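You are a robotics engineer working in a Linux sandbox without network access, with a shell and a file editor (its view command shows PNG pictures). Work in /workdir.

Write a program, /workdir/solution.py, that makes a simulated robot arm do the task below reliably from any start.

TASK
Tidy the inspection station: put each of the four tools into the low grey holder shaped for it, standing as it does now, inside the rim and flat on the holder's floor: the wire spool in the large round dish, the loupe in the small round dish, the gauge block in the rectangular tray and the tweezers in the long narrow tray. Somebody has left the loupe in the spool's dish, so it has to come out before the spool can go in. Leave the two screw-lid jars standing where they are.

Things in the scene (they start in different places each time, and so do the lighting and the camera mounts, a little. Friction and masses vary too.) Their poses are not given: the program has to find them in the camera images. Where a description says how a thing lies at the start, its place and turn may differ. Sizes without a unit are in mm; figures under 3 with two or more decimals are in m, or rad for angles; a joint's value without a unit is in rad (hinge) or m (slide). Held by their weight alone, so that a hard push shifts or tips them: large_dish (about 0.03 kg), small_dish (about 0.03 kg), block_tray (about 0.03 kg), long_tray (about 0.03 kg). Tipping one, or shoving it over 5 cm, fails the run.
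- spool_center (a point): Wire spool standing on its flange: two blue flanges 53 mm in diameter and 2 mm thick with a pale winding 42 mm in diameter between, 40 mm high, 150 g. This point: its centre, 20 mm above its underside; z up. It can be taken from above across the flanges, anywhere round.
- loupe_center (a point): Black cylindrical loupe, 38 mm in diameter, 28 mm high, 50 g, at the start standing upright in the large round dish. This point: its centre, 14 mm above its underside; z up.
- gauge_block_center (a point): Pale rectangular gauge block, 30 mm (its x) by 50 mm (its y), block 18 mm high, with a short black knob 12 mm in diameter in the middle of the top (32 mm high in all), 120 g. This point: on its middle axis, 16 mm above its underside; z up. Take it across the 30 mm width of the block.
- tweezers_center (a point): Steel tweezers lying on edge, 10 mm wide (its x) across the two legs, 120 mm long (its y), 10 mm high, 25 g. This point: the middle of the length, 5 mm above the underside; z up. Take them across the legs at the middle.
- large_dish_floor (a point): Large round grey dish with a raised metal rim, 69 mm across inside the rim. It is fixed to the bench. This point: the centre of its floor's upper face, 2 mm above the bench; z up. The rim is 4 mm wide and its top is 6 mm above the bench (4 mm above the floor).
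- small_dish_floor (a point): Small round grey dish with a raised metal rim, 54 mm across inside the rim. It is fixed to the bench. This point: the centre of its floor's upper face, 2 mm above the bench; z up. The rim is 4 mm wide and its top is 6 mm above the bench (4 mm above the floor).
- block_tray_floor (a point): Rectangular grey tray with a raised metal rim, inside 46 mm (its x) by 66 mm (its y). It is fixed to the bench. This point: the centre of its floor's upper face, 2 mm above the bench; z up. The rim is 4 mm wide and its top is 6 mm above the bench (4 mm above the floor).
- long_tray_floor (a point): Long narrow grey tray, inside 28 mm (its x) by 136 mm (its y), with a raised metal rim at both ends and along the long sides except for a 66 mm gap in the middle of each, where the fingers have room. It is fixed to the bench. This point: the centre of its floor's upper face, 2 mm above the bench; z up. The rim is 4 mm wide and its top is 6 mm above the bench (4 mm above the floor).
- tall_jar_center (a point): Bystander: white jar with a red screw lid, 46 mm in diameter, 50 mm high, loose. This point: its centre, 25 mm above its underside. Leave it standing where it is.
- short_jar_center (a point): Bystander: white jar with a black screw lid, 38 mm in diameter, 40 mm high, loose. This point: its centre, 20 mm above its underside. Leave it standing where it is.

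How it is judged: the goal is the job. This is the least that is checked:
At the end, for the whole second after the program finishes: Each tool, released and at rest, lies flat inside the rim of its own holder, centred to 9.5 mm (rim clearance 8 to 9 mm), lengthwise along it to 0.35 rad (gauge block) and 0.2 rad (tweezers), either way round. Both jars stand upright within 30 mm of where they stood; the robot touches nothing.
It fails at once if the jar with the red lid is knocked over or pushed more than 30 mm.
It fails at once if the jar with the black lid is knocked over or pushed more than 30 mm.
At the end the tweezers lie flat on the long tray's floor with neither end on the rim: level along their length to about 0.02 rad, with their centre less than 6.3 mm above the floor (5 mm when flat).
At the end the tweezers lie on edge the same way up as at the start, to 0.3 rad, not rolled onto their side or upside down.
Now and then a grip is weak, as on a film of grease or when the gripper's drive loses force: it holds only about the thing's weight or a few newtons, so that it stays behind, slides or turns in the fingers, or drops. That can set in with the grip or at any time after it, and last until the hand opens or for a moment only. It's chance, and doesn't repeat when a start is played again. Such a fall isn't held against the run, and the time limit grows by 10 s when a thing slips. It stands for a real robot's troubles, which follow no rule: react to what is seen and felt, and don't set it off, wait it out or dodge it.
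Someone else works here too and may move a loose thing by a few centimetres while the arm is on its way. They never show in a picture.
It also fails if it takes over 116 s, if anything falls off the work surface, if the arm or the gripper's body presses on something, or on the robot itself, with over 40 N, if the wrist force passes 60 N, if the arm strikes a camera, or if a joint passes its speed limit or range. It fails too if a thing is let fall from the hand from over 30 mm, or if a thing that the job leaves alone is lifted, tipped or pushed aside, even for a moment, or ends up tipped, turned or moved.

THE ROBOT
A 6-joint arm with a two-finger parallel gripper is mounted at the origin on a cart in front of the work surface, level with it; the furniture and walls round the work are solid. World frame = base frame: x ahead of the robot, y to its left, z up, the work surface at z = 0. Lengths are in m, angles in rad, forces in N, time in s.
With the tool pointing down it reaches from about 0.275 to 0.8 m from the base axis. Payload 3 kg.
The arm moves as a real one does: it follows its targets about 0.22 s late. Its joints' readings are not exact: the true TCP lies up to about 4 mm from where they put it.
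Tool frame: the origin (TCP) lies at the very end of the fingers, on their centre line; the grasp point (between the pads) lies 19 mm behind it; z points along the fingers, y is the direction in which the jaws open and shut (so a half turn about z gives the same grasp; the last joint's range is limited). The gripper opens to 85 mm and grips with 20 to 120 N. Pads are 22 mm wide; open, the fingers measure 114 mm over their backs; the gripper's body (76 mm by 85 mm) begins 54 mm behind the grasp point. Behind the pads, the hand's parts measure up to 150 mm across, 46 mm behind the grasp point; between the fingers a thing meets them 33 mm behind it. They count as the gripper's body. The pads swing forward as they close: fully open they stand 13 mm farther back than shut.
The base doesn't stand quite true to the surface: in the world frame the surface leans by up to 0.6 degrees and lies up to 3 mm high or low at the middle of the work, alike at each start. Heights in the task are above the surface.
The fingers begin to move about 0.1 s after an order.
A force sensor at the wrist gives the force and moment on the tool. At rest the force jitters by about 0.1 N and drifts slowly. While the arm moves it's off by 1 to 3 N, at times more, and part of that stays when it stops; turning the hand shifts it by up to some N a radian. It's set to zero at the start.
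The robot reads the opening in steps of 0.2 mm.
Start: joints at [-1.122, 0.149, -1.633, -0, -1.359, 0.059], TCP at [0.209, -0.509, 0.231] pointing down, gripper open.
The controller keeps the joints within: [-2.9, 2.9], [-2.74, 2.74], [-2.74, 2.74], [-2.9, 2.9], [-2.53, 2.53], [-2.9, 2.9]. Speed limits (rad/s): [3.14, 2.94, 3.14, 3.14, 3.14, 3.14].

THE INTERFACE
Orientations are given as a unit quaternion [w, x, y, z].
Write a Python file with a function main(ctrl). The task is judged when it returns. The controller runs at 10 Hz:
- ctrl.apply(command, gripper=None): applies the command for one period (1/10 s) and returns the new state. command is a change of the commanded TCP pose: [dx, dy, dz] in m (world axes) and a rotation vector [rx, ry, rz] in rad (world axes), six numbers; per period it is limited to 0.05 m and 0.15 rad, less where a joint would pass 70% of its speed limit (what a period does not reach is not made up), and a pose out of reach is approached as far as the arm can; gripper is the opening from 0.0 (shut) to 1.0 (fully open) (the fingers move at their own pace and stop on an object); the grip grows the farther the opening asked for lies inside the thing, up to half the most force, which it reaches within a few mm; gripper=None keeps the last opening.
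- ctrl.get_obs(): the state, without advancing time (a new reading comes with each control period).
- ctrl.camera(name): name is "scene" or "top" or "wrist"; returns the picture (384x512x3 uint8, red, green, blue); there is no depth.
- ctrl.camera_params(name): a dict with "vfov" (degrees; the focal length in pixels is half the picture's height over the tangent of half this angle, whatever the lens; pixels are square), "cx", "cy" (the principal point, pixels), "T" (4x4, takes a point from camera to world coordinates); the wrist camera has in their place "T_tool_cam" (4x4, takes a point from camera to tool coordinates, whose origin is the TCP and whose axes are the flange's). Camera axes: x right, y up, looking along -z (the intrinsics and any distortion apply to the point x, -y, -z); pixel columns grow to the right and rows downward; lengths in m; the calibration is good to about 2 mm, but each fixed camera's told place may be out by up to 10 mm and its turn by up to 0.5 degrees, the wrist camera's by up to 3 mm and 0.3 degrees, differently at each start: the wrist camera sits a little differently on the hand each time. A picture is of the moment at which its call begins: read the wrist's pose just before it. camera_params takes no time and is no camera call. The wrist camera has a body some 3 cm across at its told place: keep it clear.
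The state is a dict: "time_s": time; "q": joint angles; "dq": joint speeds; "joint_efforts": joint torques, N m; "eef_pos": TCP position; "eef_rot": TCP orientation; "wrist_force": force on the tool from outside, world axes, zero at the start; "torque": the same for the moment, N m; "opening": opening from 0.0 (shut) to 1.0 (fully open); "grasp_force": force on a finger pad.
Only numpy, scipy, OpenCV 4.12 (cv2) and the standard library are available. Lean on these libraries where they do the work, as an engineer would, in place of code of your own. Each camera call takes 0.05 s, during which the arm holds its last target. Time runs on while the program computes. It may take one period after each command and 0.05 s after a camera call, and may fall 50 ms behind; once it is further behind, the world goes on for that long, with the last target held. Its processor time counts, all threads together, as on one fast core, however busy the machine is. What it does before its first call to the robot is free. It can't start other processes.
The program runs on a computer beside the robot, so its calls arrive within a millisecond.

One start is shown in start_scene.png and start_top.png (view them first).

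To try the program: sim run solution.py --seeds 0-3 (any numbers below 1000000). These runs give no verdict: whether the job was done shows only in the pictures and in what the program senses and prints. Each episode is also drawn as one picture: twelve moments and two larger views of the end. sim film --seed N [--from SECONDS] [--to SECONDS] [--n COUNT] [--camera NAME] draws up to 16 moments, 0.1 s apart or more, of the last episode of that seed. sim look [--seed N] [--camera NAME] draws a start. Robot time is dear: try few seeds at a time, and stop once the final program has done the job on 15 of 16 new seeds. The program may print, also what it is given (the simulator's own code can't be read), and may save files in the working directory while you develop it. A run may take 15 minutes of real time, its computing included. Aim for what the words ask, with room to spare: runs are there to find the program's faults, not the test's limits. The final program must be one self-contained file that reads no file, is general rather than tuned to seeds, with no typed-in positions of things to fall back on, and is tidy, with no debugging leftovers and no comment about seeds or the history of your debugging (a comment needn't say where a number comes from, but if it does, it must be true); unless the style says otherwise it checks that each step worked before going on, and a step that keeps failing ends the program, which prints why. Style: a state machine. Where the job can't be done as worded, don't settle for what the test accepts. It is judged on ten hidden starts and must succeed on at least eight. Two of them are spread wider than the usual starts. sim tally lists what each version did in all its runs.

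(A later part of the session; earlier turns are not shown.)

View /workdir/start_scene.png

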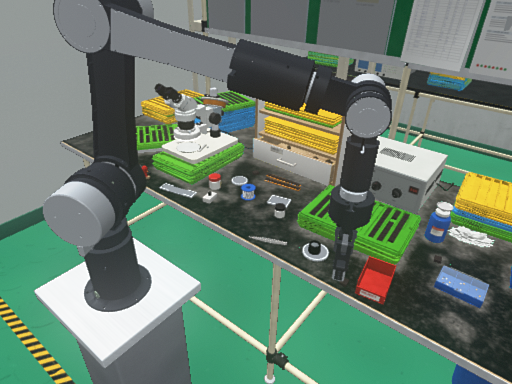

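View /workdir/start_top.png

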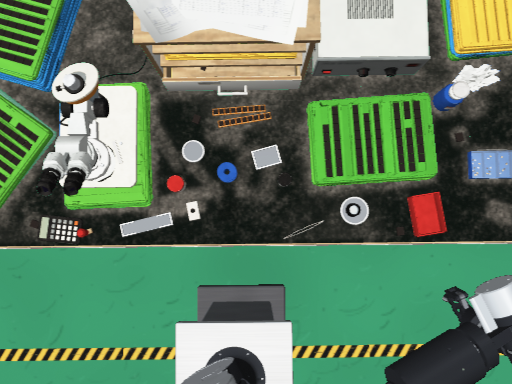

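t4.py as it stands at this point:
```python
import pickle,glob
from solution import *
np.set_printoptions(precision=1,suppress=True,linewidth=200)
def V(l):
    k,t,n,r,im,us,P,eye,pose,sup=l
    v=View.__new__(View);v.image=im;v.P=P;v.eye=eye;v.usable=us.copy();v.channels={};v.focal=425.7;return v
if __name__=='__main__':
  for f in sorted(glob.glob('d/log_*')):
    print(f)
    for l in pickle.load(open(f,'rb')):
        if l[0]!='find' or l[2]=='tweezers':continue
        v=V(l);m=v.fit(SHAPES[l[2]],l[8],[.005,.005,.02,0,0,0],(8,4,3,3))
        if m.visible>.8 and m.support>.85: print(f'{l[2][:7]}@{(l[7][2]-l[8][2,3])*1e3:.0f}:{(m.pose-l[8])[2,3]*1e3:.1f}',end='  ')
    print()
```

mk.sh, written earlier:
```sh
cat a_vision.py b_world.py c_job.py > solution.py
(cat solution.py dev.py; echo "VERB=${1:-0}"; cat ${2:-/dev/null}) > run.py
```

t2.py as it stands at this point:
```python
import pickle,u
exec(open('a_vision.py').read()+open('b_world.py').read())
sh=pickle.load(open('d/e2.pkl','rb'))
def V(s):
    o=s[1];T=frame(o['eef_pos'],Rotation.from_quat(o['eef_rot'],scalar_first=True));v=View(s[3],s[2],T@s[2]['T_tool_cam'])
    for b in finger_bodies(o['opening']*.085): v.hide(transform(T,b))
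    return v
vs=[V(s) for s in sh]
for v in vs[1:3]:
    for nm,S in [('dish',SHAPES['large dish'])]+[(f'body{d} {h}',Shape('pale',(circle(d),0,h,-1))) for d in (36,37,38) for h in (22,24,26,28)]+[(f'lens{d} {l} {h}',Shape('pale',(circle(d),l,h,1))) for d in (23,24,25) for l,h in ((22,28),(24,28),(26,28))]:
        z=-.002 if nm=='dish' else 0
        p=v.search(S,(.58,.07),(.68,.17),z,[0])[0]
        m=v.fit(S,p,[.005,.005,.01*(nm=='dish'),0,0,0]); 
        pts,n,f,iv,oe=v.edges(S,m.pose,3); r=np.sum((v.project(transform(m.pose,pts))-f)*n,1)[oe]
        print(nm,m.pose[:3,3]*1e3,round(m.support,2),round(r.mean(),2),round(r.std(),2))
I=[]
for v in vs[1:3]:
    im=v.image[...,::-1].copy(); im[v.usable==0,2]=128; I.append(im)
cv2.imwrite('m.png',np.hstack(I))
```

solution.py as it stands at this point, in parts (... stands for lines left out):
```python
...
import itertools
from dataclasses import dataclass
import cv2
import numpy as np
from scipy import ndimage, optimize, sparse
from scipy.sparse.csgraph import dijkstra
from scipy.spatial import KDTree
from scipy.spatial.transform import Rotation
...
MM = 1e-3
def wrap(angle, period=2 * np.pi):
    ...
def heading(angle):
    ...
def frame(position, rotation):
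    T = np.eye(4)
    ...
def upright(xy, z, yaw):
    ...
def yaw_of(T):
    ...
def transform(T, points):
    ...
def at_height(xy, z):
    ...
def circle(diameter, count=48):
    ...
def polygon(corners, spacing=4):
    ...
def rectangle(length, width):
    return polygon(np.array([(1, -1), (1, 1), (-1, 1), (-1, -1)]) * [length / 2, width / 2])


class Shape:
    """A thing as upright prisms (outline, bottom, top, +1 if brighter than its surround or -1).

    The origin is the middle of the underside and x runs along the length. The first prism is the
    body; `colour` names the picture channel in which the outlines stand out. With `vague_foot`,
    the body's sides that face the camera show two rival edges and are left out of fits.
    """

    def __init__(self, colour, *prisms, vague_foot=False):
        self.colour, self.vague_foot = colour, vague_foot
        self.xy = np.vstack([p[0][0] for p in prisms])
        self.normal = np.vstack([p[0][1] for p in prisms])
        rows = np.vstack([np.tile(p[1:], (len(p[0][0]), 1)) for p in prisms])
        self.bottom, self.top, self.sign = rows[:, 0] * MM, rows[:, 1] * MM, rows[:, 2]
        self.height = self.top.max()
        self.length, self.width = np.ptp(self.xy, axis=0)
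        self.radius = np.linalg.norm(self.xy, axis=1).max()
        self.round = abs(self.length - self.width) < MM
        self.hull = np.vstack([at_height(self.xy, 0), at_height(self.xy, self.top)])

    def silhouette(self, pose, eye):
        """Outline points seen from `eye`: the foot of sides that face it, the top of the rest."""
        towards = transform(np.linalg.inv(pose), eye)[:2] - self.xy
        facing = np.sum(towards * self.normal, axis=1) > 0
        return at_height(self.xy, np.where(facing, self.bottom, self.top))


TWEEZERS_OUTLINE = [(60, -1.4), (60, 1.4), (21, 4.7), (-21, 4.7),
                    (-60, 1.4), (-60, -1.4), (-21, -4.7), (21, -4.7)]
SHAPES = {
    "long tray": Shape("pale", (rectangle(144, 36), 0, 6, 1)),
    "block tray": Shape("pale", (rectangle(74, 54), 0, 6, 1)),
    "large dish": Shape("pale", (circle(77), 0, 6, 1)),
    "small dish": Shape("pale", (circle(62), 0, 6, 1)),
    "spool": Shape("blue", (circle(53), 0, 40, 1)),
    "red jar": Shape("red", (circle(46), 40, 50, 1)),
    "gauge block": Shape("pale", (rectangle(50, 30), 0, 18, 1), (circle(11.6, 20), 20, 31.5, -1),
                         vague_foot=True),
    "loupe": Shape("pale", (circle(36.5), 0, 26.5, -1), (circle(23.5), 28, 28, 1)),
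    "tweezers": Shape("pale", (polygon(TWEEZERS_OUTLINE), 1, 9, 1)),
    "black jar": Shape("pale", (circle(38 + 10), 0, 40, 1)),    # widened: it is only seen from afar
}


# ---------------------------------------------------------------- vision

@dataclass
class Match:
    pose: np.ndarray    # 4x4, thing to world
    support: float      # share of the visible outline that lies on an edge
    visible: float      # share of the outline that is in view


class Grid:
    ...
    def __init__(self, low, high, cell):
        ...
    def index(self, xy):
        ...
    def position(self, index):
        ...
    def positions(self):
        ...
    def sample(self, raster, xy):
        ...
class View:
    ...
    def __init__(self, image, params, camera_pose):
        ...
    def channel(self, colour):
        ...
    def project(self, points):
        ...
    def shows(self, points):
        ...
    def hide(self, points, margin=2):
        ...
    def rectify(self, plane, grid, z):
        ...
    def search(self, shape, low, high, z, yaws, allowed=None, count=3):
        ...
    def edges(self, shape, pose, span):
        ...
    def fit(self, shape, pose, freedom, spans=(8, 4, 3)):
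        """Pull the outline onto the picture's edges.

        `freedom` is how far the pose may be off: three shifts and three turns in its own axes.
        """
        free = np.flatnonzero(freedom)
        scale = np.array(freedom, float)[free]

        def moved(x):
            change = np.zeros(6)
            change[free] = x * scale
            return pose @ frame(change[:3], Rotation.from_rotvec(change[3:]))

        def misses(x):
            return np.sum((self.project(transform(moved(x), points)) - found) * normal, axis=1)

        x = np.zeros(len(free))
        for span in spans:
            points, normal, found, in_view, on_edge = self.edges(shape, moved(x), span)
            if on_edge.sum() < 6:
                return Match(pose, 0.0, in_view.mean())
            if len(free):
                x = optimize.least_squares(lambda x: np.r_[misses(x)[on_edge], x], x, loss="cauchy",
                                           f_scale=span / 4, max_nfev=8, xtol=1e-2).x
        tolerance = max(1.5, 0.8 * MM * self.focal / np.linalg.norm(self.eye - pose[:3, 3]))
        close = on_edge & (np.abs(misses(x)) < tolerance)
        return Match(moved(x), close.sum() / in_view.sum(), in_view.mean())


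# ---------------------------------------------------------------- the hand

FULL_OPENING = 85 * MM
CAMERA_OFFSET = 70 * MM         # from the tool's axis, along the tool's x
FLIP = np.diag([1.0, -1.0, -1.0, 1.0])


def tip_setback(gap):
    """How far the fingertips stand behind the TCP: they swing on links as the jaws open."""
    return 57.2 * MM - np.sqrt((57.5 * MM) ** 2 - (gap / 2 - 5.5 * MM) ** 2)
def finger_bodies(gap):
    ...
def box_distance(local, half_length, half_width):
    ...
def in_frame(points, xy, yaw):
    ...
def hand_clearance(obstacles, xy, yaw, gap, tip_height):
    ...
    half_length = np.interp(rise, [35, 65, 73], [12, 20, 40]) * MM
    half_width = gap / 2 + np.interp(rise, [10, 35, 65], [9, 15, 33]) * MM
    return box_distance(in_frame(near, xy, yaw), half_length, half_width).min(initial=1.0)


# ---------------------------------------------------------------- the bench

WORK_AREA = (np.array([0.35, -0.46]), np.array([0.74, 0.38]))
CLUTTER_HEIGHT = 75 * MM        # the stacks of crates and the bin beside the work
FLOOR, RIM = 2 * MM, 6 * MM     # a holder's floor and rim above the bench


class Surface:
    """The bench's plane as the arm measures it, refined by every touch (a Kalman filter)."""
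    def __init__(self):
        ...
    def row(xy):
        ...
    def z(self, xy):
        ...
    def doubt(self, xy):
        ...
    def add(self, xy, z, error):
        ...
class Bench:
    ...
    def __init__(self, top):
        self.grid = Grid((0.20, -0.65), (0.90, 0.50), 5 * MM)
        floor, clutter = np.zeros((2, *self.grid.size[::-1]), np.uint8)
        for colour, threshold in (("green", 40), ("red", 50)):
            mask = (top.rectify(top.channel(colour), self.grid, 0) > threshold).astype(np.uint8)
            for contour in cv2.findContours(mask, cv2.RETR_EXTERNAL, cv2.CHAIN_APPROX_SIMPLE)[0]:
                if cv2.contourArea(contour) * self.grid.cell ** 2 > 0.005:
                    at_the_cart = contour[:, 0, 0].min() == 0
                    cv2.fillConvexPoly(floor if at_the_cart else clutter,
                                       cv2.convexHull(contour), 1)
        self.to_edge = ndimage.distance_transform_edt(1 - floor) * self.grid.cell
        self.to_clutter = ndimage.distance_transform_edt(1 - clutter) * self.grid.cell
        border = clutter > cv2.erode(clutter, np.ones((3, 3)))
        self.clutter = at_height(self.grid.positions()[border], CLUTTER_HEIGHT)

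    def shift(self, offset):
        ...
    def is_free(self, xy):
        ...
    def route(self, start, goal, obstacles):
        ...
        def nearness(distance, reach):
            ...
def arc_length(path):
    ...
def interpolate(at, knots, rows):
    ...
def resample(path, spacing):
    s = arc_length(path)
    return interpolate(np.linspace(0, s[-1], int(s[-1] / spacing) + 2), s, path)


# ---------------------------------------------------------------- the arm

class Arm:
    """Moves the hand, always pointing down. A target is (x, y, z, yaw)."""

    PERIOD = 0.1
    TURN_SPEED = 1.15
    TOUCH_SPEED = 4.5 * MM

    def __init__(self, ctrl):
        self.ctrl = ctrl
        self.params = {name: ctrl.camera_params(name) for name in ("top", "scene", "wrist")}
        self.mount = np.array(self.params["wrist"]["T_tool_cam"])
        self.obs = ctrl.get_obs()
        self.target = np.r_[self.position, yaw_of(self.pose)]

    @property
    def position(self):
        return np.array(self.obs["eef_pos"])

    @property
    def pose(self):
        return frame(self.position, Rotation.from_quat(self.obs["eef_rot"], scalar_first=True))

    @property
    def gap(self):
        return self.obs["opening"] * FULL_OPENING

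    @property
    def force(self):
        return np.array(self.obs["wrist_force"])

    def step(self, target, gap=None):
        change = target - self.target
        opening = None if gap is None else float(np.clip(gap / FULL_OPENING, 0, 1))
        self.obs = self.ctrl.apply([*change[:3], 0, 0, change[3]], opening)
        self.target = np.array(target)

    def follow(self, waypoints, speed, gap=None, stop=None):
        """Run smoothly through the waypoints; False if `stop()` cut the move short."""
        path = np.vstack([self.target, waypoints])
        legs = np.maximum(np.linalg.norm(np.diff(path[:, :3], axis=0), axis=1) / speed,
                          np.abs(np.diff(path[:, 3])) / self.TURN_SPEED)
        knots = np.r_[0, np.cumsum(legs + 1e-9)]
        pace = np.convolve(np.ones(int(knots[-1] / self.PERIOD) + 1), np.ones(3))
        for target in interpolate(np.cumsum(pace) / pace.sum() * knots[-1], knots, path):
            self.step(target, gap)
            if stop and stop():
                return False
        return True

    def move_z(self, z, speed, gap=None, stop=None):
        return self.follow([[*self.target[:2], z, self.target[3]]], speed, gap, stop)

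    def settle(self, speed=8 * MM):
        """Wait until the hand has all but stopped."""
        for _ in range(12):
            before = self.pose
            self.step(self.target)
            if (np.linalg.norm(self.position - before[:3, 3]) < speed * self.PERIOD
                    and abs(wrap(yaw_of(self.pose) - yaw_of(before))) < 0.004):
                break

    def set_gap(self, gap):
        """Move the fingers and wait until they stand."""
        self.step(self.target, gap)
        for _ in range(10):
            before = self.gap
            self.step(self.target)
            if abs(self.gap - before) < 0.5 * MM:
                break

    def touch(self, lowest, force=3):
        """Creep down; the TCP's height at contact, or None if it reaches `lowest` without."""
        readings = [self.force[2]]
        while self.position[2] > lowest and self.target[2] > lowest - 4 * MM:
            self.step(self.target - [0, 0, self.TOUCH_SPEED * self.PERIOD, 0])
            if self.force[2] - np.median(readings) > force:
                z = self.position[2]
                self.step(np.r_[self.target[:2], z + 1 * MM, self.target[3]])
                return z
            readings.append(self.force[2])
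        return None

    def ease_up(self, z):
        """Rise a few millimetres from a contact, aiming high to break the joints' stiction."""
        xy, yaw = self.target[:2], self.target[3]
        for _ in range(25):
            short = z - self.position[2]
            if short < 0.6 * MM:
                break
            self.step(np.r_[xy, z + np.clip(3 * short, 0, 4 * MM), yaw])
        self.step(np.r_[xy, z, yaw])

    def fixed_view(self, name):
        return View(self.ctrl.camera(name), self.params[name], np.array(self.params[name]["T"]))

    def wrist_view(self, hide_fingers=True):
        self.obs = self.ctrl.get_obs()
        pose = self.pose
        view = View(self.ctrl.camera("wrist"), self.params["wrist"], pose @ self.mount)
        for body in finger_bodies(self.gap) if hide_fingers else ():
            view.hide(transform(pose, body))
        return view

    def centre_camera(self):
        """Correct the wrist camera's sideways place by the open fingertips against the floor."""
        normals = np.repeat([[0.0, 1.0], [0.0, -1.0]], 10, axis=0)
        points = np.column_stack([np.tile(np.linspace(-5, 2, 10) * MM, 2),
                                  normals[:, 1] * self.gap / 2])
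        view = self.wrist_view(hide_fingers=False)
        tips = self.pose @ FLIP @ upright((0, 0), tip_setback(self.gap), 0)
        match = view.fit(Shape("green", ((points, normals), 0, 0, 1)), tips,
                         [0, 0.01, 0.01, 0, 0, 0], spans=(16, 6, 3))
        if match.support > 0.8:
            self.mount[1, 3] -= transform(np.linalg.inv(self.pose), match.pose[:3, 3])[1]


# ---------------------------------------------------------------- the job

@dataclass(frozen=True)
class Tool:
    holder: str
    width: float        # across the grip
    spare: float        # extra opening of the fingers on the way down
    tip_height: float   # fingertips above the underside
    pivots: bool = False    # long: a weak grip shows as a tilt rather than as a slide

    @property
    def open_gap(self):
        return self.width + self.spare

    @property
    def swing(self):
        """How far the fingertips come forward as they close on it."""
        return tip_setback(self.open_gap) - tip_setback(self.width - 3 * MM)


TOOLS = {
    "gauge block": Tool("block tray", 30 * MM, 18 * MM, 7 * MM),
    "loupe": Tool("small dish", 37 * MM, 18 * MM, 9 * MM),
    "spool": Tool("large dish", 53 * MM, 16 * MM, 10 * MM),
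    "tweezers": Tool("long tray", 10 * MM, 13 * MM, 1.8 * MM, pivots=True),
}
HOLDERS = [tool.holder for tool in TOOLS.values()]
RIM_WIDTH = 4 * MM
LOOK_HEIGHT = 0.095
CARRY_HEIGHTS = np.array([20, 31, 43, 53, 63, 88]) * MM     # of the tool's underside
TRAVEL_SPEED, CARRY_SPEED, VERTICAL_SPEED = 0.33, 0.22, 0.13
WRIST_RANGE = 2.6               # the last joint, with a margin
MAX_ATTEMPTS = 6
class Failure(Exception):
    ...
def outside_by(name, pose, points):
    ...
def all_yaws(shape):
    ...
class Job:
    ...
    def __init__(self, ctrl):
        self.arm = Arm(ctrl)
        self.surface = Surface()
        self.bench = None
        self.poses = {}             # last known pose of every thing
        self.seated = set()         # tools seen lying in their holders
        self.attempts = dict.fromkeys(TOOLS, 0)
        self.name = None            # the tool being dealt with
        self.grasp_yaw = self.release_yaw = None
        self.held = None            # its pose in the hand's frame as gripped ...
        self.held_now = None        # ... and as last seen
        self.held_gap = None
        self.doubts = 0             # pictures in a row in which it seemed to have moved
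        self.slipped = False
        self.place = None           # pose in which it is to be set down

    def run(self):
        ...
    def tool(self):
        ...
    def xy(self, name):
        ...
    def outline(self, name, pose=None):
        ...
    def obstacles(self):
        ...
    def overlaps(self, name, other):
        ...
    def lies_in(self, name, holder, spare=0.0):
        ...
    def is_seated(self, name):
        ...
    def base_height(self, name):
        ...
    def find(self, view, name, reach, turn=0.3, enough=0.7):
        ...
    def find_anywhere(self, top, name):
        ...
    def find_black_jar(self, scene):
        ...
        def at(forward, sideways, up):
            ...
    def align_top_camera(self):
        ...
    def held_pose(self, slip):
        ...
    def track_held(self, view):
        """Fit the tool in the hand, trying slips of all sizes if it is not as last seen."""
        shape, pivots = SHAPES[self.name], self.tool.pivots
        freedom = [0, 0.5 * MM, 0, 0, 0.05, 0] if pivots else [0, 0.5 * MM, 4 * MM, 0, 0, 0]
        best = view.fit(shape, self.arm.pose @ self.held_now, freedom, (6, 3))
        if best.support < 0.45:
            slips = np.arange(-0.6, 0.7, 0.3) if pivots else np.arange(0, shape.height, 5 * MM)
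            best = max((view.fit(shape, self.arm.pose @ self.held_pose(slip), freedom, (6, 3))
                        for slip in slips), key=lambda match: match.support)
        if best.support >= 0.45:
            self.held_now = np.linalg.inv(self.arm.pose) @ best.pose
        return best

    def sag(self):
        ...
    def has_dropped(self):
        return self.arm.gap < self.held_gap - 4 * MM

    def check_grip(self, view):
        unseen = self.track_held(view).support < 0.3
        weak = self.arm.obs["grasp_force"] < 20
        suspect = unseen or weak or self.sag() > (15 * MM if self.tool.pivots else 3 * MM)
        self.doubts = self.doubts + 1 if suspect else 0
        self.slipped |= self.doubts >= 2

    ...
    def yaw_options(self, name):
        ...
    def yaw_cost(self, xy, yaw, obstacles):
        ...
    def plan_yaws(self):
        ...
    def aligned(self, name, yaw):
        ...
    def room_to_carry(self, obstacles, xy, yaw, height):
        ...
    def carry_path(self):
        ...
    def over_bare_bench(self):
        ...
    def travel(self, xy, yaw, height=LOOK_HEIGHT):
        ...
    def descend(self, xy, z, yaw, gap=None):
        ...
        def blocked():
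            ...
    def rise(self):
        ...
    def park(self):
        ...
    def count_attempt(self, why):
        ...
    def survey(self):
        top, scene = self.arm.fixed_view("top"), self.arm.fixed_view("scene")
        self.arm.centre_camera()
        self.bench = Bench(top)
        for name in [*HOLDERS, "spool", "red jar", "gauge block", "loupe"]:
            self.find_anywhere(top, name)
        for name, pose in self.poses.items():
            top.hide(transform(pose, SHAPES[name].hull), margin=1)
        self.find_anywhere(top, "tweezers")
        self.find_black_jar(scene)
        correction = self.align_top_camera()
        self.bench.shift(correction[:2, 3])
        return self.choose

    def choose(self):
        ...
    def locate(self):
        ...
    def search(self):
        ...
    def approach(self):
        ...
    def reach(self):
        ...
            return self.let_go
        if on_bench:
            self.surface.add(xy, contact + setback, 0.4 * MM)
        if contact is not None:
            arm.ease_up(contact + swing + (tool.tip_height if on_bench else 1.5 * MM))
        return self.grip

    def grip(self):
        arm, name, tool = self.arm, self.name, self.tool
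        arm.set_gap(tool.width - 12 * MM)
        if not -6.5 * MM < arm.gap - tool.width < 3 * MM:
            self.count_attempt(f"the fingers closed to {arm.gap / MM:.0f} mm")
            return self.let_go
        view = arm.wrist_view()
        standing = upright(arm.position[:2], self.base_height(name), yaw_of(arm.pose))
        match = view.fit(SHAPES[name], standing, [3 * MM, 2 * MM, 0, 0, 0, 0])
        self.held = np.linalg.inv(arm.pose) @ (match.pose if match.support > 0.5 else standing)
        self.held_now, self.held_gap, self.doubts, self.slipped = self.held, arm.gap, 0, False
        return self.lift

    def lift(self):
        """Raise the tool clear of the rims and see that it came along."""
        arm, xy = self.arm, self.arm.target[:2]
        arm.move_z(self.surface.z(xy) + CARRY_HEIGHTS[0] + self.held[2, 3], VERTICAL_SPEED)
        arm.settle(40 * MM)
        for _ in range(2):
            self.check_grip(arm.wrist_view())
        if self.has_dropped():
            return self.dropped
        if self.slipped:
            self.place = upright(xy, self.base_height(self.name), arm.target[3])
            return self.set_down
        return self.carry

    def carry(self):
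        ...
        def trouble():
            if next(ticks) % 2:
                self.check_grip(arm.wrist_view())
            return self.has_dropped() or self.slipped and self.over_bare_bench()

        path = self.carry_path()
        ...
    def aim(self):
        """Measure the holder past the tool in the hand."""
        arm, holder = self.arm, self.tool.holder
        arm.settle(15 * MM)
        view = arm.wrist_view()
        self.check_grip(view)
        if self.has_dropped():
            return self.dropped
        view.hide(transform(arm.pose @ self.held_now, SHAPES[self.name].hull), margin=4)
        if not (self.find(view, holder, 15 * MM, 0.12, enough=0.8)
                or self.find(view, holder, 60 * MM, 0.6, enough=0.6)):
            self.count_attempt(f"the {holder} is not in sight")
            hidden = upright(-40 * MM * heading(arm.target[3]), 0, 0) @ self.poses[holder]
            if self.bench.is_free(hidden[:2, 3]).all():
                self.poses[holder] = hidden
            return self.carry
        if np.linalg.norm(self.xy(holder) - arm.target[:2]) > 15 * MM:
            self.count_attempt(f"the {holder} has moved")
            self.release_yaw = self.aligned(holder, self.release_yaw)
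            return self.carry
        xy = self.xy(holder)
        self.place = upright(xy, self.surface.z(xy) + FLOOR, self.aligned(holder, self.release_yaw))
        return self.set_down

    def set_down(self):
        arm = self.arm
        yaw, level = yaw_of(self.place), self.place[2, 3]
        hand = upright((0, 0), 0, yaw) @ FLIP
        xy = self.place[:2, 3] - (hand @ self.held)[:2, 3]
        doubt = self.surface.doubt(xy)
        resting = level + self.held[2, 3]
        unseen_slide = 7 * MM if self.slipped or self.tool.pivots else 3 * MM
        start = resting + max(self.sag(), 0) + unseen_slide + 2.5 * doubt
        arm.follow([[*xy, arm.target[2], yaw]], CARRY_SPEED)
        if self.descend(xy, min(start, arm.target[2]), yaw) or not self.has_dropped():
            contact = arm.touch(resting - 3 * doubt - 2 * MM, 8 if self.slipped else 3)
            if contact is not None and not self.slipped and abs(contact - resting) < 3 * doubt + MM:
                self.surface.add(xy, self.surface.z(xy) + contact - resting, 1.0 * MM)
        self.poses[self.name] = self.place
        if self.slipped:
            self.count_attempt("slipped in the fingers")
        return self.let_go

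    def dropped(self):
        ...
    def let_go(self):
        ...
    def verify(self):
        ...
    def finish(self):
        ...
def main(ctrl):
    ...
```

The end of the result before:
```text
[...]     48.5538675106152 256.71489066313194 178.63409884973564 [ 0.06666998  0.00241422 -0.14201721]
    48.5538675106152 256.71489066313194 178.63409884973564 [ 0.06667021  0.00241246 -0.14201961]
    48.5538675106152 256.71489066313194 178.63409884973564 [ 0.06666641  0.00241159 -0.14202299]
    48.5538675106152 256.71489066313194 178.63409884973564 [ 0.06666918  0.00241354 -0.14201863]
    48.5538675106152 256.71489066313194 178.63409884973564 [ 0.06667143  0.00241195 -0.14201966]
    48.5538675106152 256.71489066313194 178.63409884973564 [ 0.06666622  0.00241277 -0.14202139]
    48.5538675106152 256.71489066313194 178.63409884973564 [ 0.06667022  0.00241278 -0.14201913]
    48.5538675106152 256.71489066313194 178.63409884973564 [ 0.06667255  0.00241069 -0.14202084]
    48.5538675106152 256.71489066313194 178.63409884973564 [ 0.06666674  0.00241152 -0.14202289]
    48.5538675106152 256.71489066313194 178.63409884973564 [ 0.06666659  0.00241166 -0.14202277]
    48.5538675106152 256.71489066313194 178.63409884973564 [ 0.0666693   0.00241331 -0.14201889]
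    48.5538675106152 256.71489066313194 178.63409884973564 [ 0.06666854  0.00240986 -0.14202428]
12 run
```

```bash
cd /workdir; cat > t5.py <<'E'
import pickle,glob
from solution import *
np.set_printoptions(precision=2,suppress=True,linewidth=200)
res=[];out=[]
for f in sorted(glob.glob('d/w_*')):
    _,o,c,im=pickle.load(open(f,'rb'))
    T=frame(o['eef_pos'],Rotation.from_quat(o['eef_rot'],scalar_first=True));v=View(im,c,T@c['T_tool_cam'])
    g=o['opening']*.085
    pts=[(x,s*g/2/MM) for s in(1,-1) for x in np.linspace(-5,4,8)]+[(6.5,s*(g/2/MM+y)) for s in (1,-1) for y in np.linspace(2,5,4)]
    nrm=[(0,s) for s in(1,-1) for _ in range(8)]+[(-1,0)]*8
    S=Shape('green',((np.array(pts)*MM,np.array(nrm,float)),0,0,1))
    tips=T@FLIP@upright((0,0),tip_setback(g),0)
    m=v.fit(S,tips,[.01,.01,.01,0,0,0],(16,6,3,3))
    d=(np.linalg.inv(tips)@m.pose)[:3,3]*1e3;res.append(d);print(f,d,m.support)
    b=cv2.resize(im[220:310,70:440,::-1],None,fx=2,fy=2)
    for p in v.project(transform(m.pose,at_height(S.xy,0))): cv2.circle(b,tuple(int(x) for x in (p+.5-(70,220))*2),1,(0,0,255),-1)
    out.append(b)
print(np.mean(res,0),np.std(res,0),np.min(res,0),np.max(res,0))
cv2.imwrite('m.png',np.vstack([np.hstack(out[i:i+2]) for i in range(0,12,2)]))
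E
python3 t5.py
```

View /workdir/m.png

```text
d/w_383596.pkl [ 2.72 -0.37  1.11] 1.0
d/w_384236.pkl [ 4.81  0.07 -0.86] 0.9583333333333334
d/w_384298.pkl [ 0.28 -0.06 -0.73] 1.0
d/w_384390.pkl [1.72 1.83 1.  ] 0.9166666666666666
d/w_390356.pkl [ 2.58 -0.04  2.52] 0.9583333333333334
d/w_396667.pkl [ 0.39  0.38 -0.09] 1.0
d/w_398489.pkl [ 1.03  2.74 -1.03] 0.9166666666666666
d/w_406592.pkl [2.7  1.67 1.09] 0.9166666666666666
d/w_406876.pkl [1.57 2.86 0.84] 0.875
d/w_409578.pkl [ 3.4   0.83 -1.98] 0.9583333333333334
d/w_411450.pkl [2.87 0.75 1.6 ] 0.9583333333333334
d/w_412050.pkl [ 1.02 -0.07  1.22] 1.0
[2.09 0.88 0.39] [1.28 1.08 1.26] [ 0.28 -0.37 -1.98] [4.81 2.86 2.52]
```

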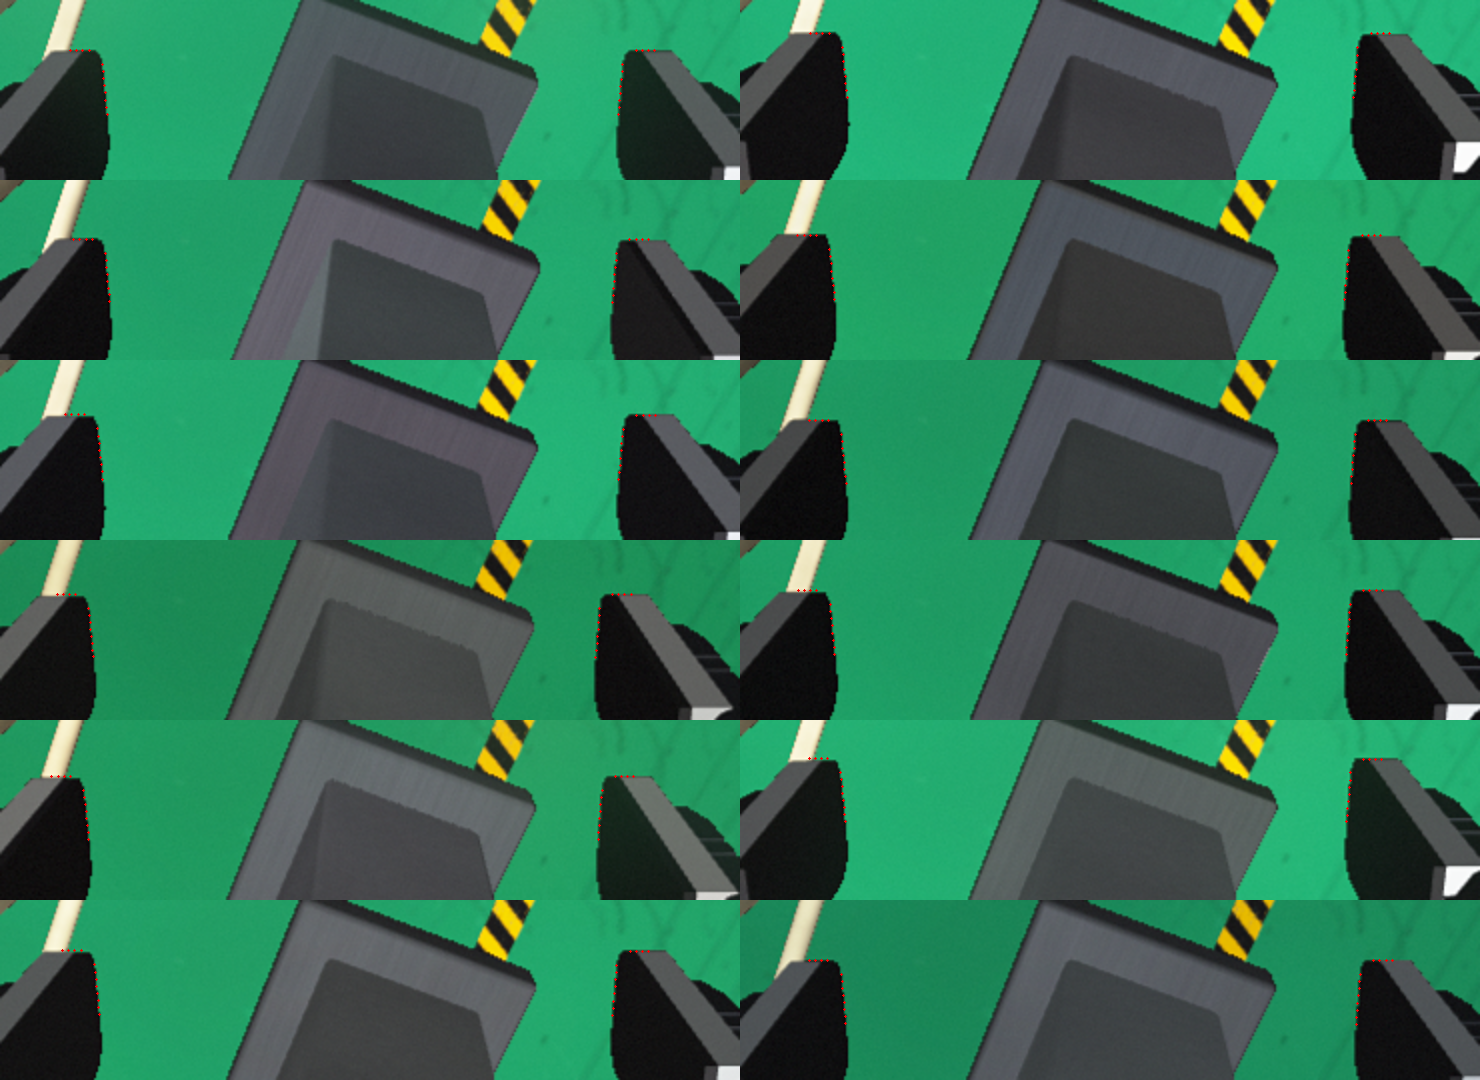

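```bash
cd /workdir; python3 - <<'E'
def sub(s,a,b):
    assert a in s, a
    return s.replace(a,b)
s=open('a_vision.py').read()
s=sub(s,'Shape("blue", (circle(53), 0, 40, 1)),','Shape("blue", (circle(52.5), 0, 40, 1), (circle(15.6, 16), 40, 40, -1)),')
s=sub(s,'rectangle(50, 30)','rectangle(49.3, 29.4)')
s=sub(s,'(circle(36.5), 0, 26.5, -1), (circle(23.5), 28, 28, 1)','(circle(36), 0, 26.5, -1), (circle(23), 28, 28, 1)')
s=sub(s,'Shape("pale", (polygon(TW','Shape("shiny", (polygon(TW')
s=sub(s,'''                     "blue":''','''                     "shiny": lambda: HIGHLIGHTS[g],
                     "blue":''')
s=sub(s,'''@dataclass
class Match''','''# A tone curve that stretches the brightest values, to tell steel from a brightly lit tray.
HIGHLIGHTS = np.arange(256) + 90 * np.exp((np.arange(256) - 255) / 12)


@dataclass
class Match''')
s=sub(s,"f_scale=span / 4","f_scale=max(span / 4, 1.5)")
s=sub(s,"0.8 * MM * self.focal","MM * self.focal")
open('a_vision.py','w').write(s)

s=open('b_world.py').read()
a=s.index("    def centre_camera")
s=s[:a]+'''    def calibrate_wrist_camera(self):
        """Correct the camera's place on the hand by the open fingertips, seen against the floor."""
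        half = self.gap / 2 / MM
        inner = [(x, side * half, 0, side) for side in (1, -1) for x in np.linspace(-4, 5, 8)]
        front = [(TIP_HALF_WIDTH / MM, side * (half + y), -1, 0)
                 for side in (1, -1) for y in np.linspace(2, 5, 4)]
        edges = np.array(inner + front)
        view = self.wrist_view(hide_hand=False)
        tips = self.pose @ FLIP @ upright((0, 0), tip_setback(self.gap), 0)
        match = view.fit(Shape("green", ((edges[:, :2] * MM, edges[:, 2:]), 0, 0, 1)), tips,
                         [0.01, 0.01, 0.01, 0, 0, 0], spans=(16, 6, 3, 3))
        error = self.pose[:3, :3].T @ (match.pose - tips)[:3, 3]
        if match.support > 0.75 and np.linalg.norm(error) < 7 * MM:
            self.mount[:3, 3] -= error
'''
s=sub(s,'''        for body in finger_bodies(self.gap) if hide_fingers else ():
            view.hide(transform(pose, body))
''','''        if hide_hand:
            view.usable[PALM_ROW:] = 0
            for body in finger_bodies(self.gap):
                view.hide(transform(pose, body))
''')
s=sub(s,"hide_fingers=True","hide_hand=True")
s=sub(s,"CAMERA_OFFSET =","TIP_HALF_WIDTH = 8.5 * MM       # the pads taper towards their ends\nPALM_ROW = 345                  # the gripper's body may show in the wrist picture from here down\nCAMERA_OFFSET =")
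s=sub(s,'''        for _ in range(25):
            short = z - self.position[2]
            if short < 0.6 * MM:
                break
            self.step(np.r_[xy, z + np.clip(3 * short, 0, 4 * MM), yaw])
''','''        last = self.position[2]
        for _ in range(25):
            short, rise = z - self.position[2], self.position[2] - last
            if short < 0.6 * MM + 2 * rise:
                break
            last = self.position[2]
            self.step(np.r_[xy, z + min(3 * short, 4 * MM), yaw])
''')
s=sub(s,"np.array([0.74, 0.38]))","np.array([0.70, 0.38]))\nFURNITURE_X = 0.77              # the cabinet behind the work begins here")
s=sub(s,"        self.to_edge =","        clutter[self.grid.positions()[..., 0] > FURNITURE_X] = 1\n        self.to_edge =")
open('b_world.py','w').write(s)

s=open('c_job.py').read()
s=sub(s,"centre_camera","calibrate_wrist_camera")
s=sub(s,'''        best = view.fit(shape, self.arm.pose @ self.held_now, freedom, (6, 3))
        if best.support < 0.45:
''','''        best = view.fit(shape, self.arm.pose @ self.held_now, freedom, (6, 3))
        if best.visible > 0.15 and best.support < 0.45:
''')
s=sub(s,"key=lambda match: match.support)\n        if best.support >= 0.45:","key=lambda match: match.support * match.visible)\n        if best.visible > 0.15 and best.support >= 0.45:")
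s=sub(s,'''        unseen = self.track_held(view).support < 0.3
''','''        if SHAPES[self.name].colour == "shiny":     # thin steel hardly shows against a holder
            for holder in HOLDERS:
                view.hide(transform(self.poses[holder], SHAPES[holder].hull), margin=25)
        match = self.track_held(view)
        unseen = match.visible > 0.15 and match.support < 0.3
''')
s=sub(s,'''        view = arm.wrist_view()
        self.check_grip(view)
        if self.has_dropped():
            return self.dropped
        view.hide(''','''        self.check_grip(arm.wrist_view())
        if self.has_dropped():
            return self.dropped
        view = arm.wrist_view()
        view.hide(''')
s=sub(s,'''        arm.set_gap(tool.width - 12 * MM)
        if not -6.5 * MM < arm.gap - tool.width < 3 * MM:
''','''        arm.set_gap(tool.width - 4 * MM)
        if arm.obs["grasp_force"] < 0.1 or arm.gap > tool.width + 3 * MM:
''')
s=sub(s,'''    def grip(self):
''','''    def grip(self):
        """Close lightly: the pads swing forward as they squeeze and would press on the bench."""
''')
s=sub(s,"self.held_now, self.held_gap, self.doubts, self.slipped = self.held, arm.gap, 0, False","self.held_now, self.doubts, self.slipped = self.held, 0, False")
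s=sub(s,"        self.held_gap = None\n","")
s=sub(s,"self.held_gap - 4 * MM","self.tool.width - 8 * MM")
s=sub(s,'''        arm.settle(40 * MM)
''','''        arm.set_gap(self.tool.width - 12 * MM)
''')
s=sub(s,"clear of the rims and see","clear of the rims, tighten the grip and see")
s=sub(s,'''            contact = arm.touch(resting - 3 * doubt - 2 * MM, 8''','''            slid = 0 if self.tool.pivots else max(self.sag() - 6 * MM, 0)
            contact = arm.touch(resting + slid - 3 * doubt - 2 * MM, 8''')
open('c_job.py','w').write(s)
E
sh mk.sh 0; cat > t6.py <<'E'
from t4 import *
for f in sorted(glob.glob('d/log_*')):
    print(f);seen=set()
    for l in pickle.load(open(f,'rb')):
        if l[0]!='find' or l[2] not in('tweezers','long tray') or (l[1],l[2]) in seen:continue
        seen.add((l[1],l[2]))
        v=V(l);S=SHAPES[l[2]];xy=l[8][:2,3];y=yaw_of(l[8])
        ms=[v.fit(S,p,[.005,.005,0,0,0,.1]) for p in v.search(S,xy-.015,xy+.015,l[8][2,3],y+np.arange(-.12,.13,.06))]
        c=v.project(transform(l[8],np.array([[.02,.009,0]])))[0].astype(int)
        print(round(l[1],1),l[2],l[3],[(round(m.support,2),((np.linalg.inv(l[8])@m.pose)[:2,3]*1e3).round(1).tolist()) for m in ms],l[4][min(c[1],383),c[0]])
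E
python3 t6.py | sed 's/np.float64//g'
cat solution.py > run.py; cat >> run.py <<'E'

def main(ctrl):
    j=Job(ctrl); m=j.arm.mount.copy(); j.survey(); print((j.arm.mount-m)[:3,3]*1e3)
    n='small dish'; P=[]; b=np.arctan2(*j.xy(n)[::-1])
    for y in (-np.pi/2,np.pi/2):
        j.travel(j.xy(n),b+y); j.arm.settle(2*MM); j.find(j.arm.wrist_view(),n,.02); P.append(j.xy(n))
    print('bias in tool x,y(left)',in_frame((P[1]-P[0])[None]/2,0,b+y)*1e3)
E
sim run run.py --seeds 4-5 | grep -v peaks
```

```text
d/log_250928.pkl
55.2 tweezers True [((1.0), [0.0, 0.0]), ((1.0), [0.0, 0.0]), ((0.84), [-3.1, 0.0])] [139 133 116]
56.4 tweezers True [((1.0), [0.0, -0.1]), ((0.9), [-4.8, -0.2]), ((0.68), [3.6, -0.2])] [141 134 119]
63.8 long tray True [((1.0), [-0.0, -0.2]), ((0.7), [12.6, -0.2]), ((0.81), [-11.4, -0.2])] [206 203 206]
69.9 tweezers True [((1.0), [1.7, 0.0]), ((0.34), [14.3, -13.3]), ((0.37), [-5.9, 13.3])] [207 205 205]
69.9 long tray True [((1.0), [0.0, -0.0]), ((0.83), [6.4, -0.0]), ((0.74), [-12.9, -0.0])] [207 206 206]
d/log_384236.pkl
61.2 tweezers True [((1.0), [0.0, 0.0]), ((1.0), [0.0, 0.0]), ((0.8), [-7.2, 0.0])] [26 32 28]
62.4 tweezers True [((1.0), [0.0, 0.1]), ((0.86), [-3.4, 0.1]), ((1.0), [0.0, 0.1])] [50 61 56]
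68.8 long tray False [((0.76), [0.2, -1.1]), ((0.55), [12.7, -1.1]), ((0.55), [-8.7, -1.0])] [240 240 238]
76.0 tweezers False [((0.34), [11.8, -13.8]), ((0.43), [-7.4, 12.2]), ((0.33), [-1.1, -13.8])] [244 244 243]
76.5 tweezers False [((0.34), [11.9, -13.5]), ((0.39), [-7.3, 12.4]), ((0.39), [5.6, -13.7])] [245 244 243]
d/log_396667.pkl
4.0 long tray True [((1.0), [-0.0, -0.1]), ((1.0), [-0.0, -0.1]), ((0.74), [-11.4, -0.1])] [222 222 220]
47.6 tweezers True [((0.93), [-1.7, 0.0]), ((0.9), [0.3, 0.0]), ((0.96), [-1.8, 0.0])] [54 61 53]
48.7 tweezers True [((0.9), [-3.1, -0.0]), ((0.9), [0.1, 0.0]), ((0.75), [-6.9, -0.2])] [57 64 57]
54.6 long tray True [((0.96), [-0.0, -0.2]), ((0.71), [13.8, -0.2]), ((0.74), [-10.2, -0.1])] [238 237 237]
60.6 tweezers False [((0.37), [-8.0, 12.3]), ((0.34), [11.7, -13.8]), ((0.31), [11.6, 12.7])] [242 241 242]
61.1 tweezers False [((0.39), [-8.1, 12.2]), ((0.31), [12.0, -14.1]), ((0.93), [-0.1, 0.1])] [242 243 242]
65.4 tweezers False [((0.5), [9.6, 3.4]), ((0.41), [-12.2, 3.8]), ((0.27), [-0.5, 1.6])] [70 61 59]
d/log_409578.pkl
4.0 long tray True [((1.0), [0.8, -0.0]), ((0.84), [-6.6, -0.0]), ((1.0), [0.9, -0.0])] [230 229 234]
d/log_411450.pkl
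4.0 long tray True [((1.0), [-0.1, -0.0]), ((0.84), [6.3, -0.0]), ((0.76), [-11.8, -0.0])] [242 241 243]
50.5 tweezers True [((1.0), [-0.2, -0.0]), ((0.86), [3.7, -0.0]), ((1.0), [-0.2, -0.0])] [45 55 45]
51.7 tweezers True [((1.0), [-0.6, -0.1]), ((1.0), [-0.6, -0.1]), ((0.77), [6.9, 0.0])] [48 61 49]
57.7 long tray True [((1.0), [-0.0, 0.2]), ((0.85), [-15.1, 0.1]), ((0.78), [9.5, 0.3])] [111 115 114]
64.8 tweezers False [((0.41), [-9.0, 13.0]), ((0.39), [11.9, -13.2]), ((0.34), [-9.2, 13.0])] [244 242 245]
65.3 tweezers False [((0.34), [-8.9, 13.3]), ((0.34), [11.8, -13.4]), ((0.31), [-8.8, -13.9])] [245 243 245]
seed 4: ran (12.44 s, 1.24 s of it while the program computed)
  printed:
    [-1.3418839   0.83052741 -1.99173036]
    bias in tool x,y(left) [[-0.64235771  0.09787151]]
seed 5: ran (11.31 s, 1.21 s of it while the program computed)
  printed:
    [-2.78620121  0.07749902 -0.92594528]
    bias in tool x,y(left) [[-0.74566371  0.04140577]]
seed 4 drawn, picture: /workdir/pics/film_24_4.png
seed 5 drawn, picture: /workdir/pics/film_24_5.png
2 run
```

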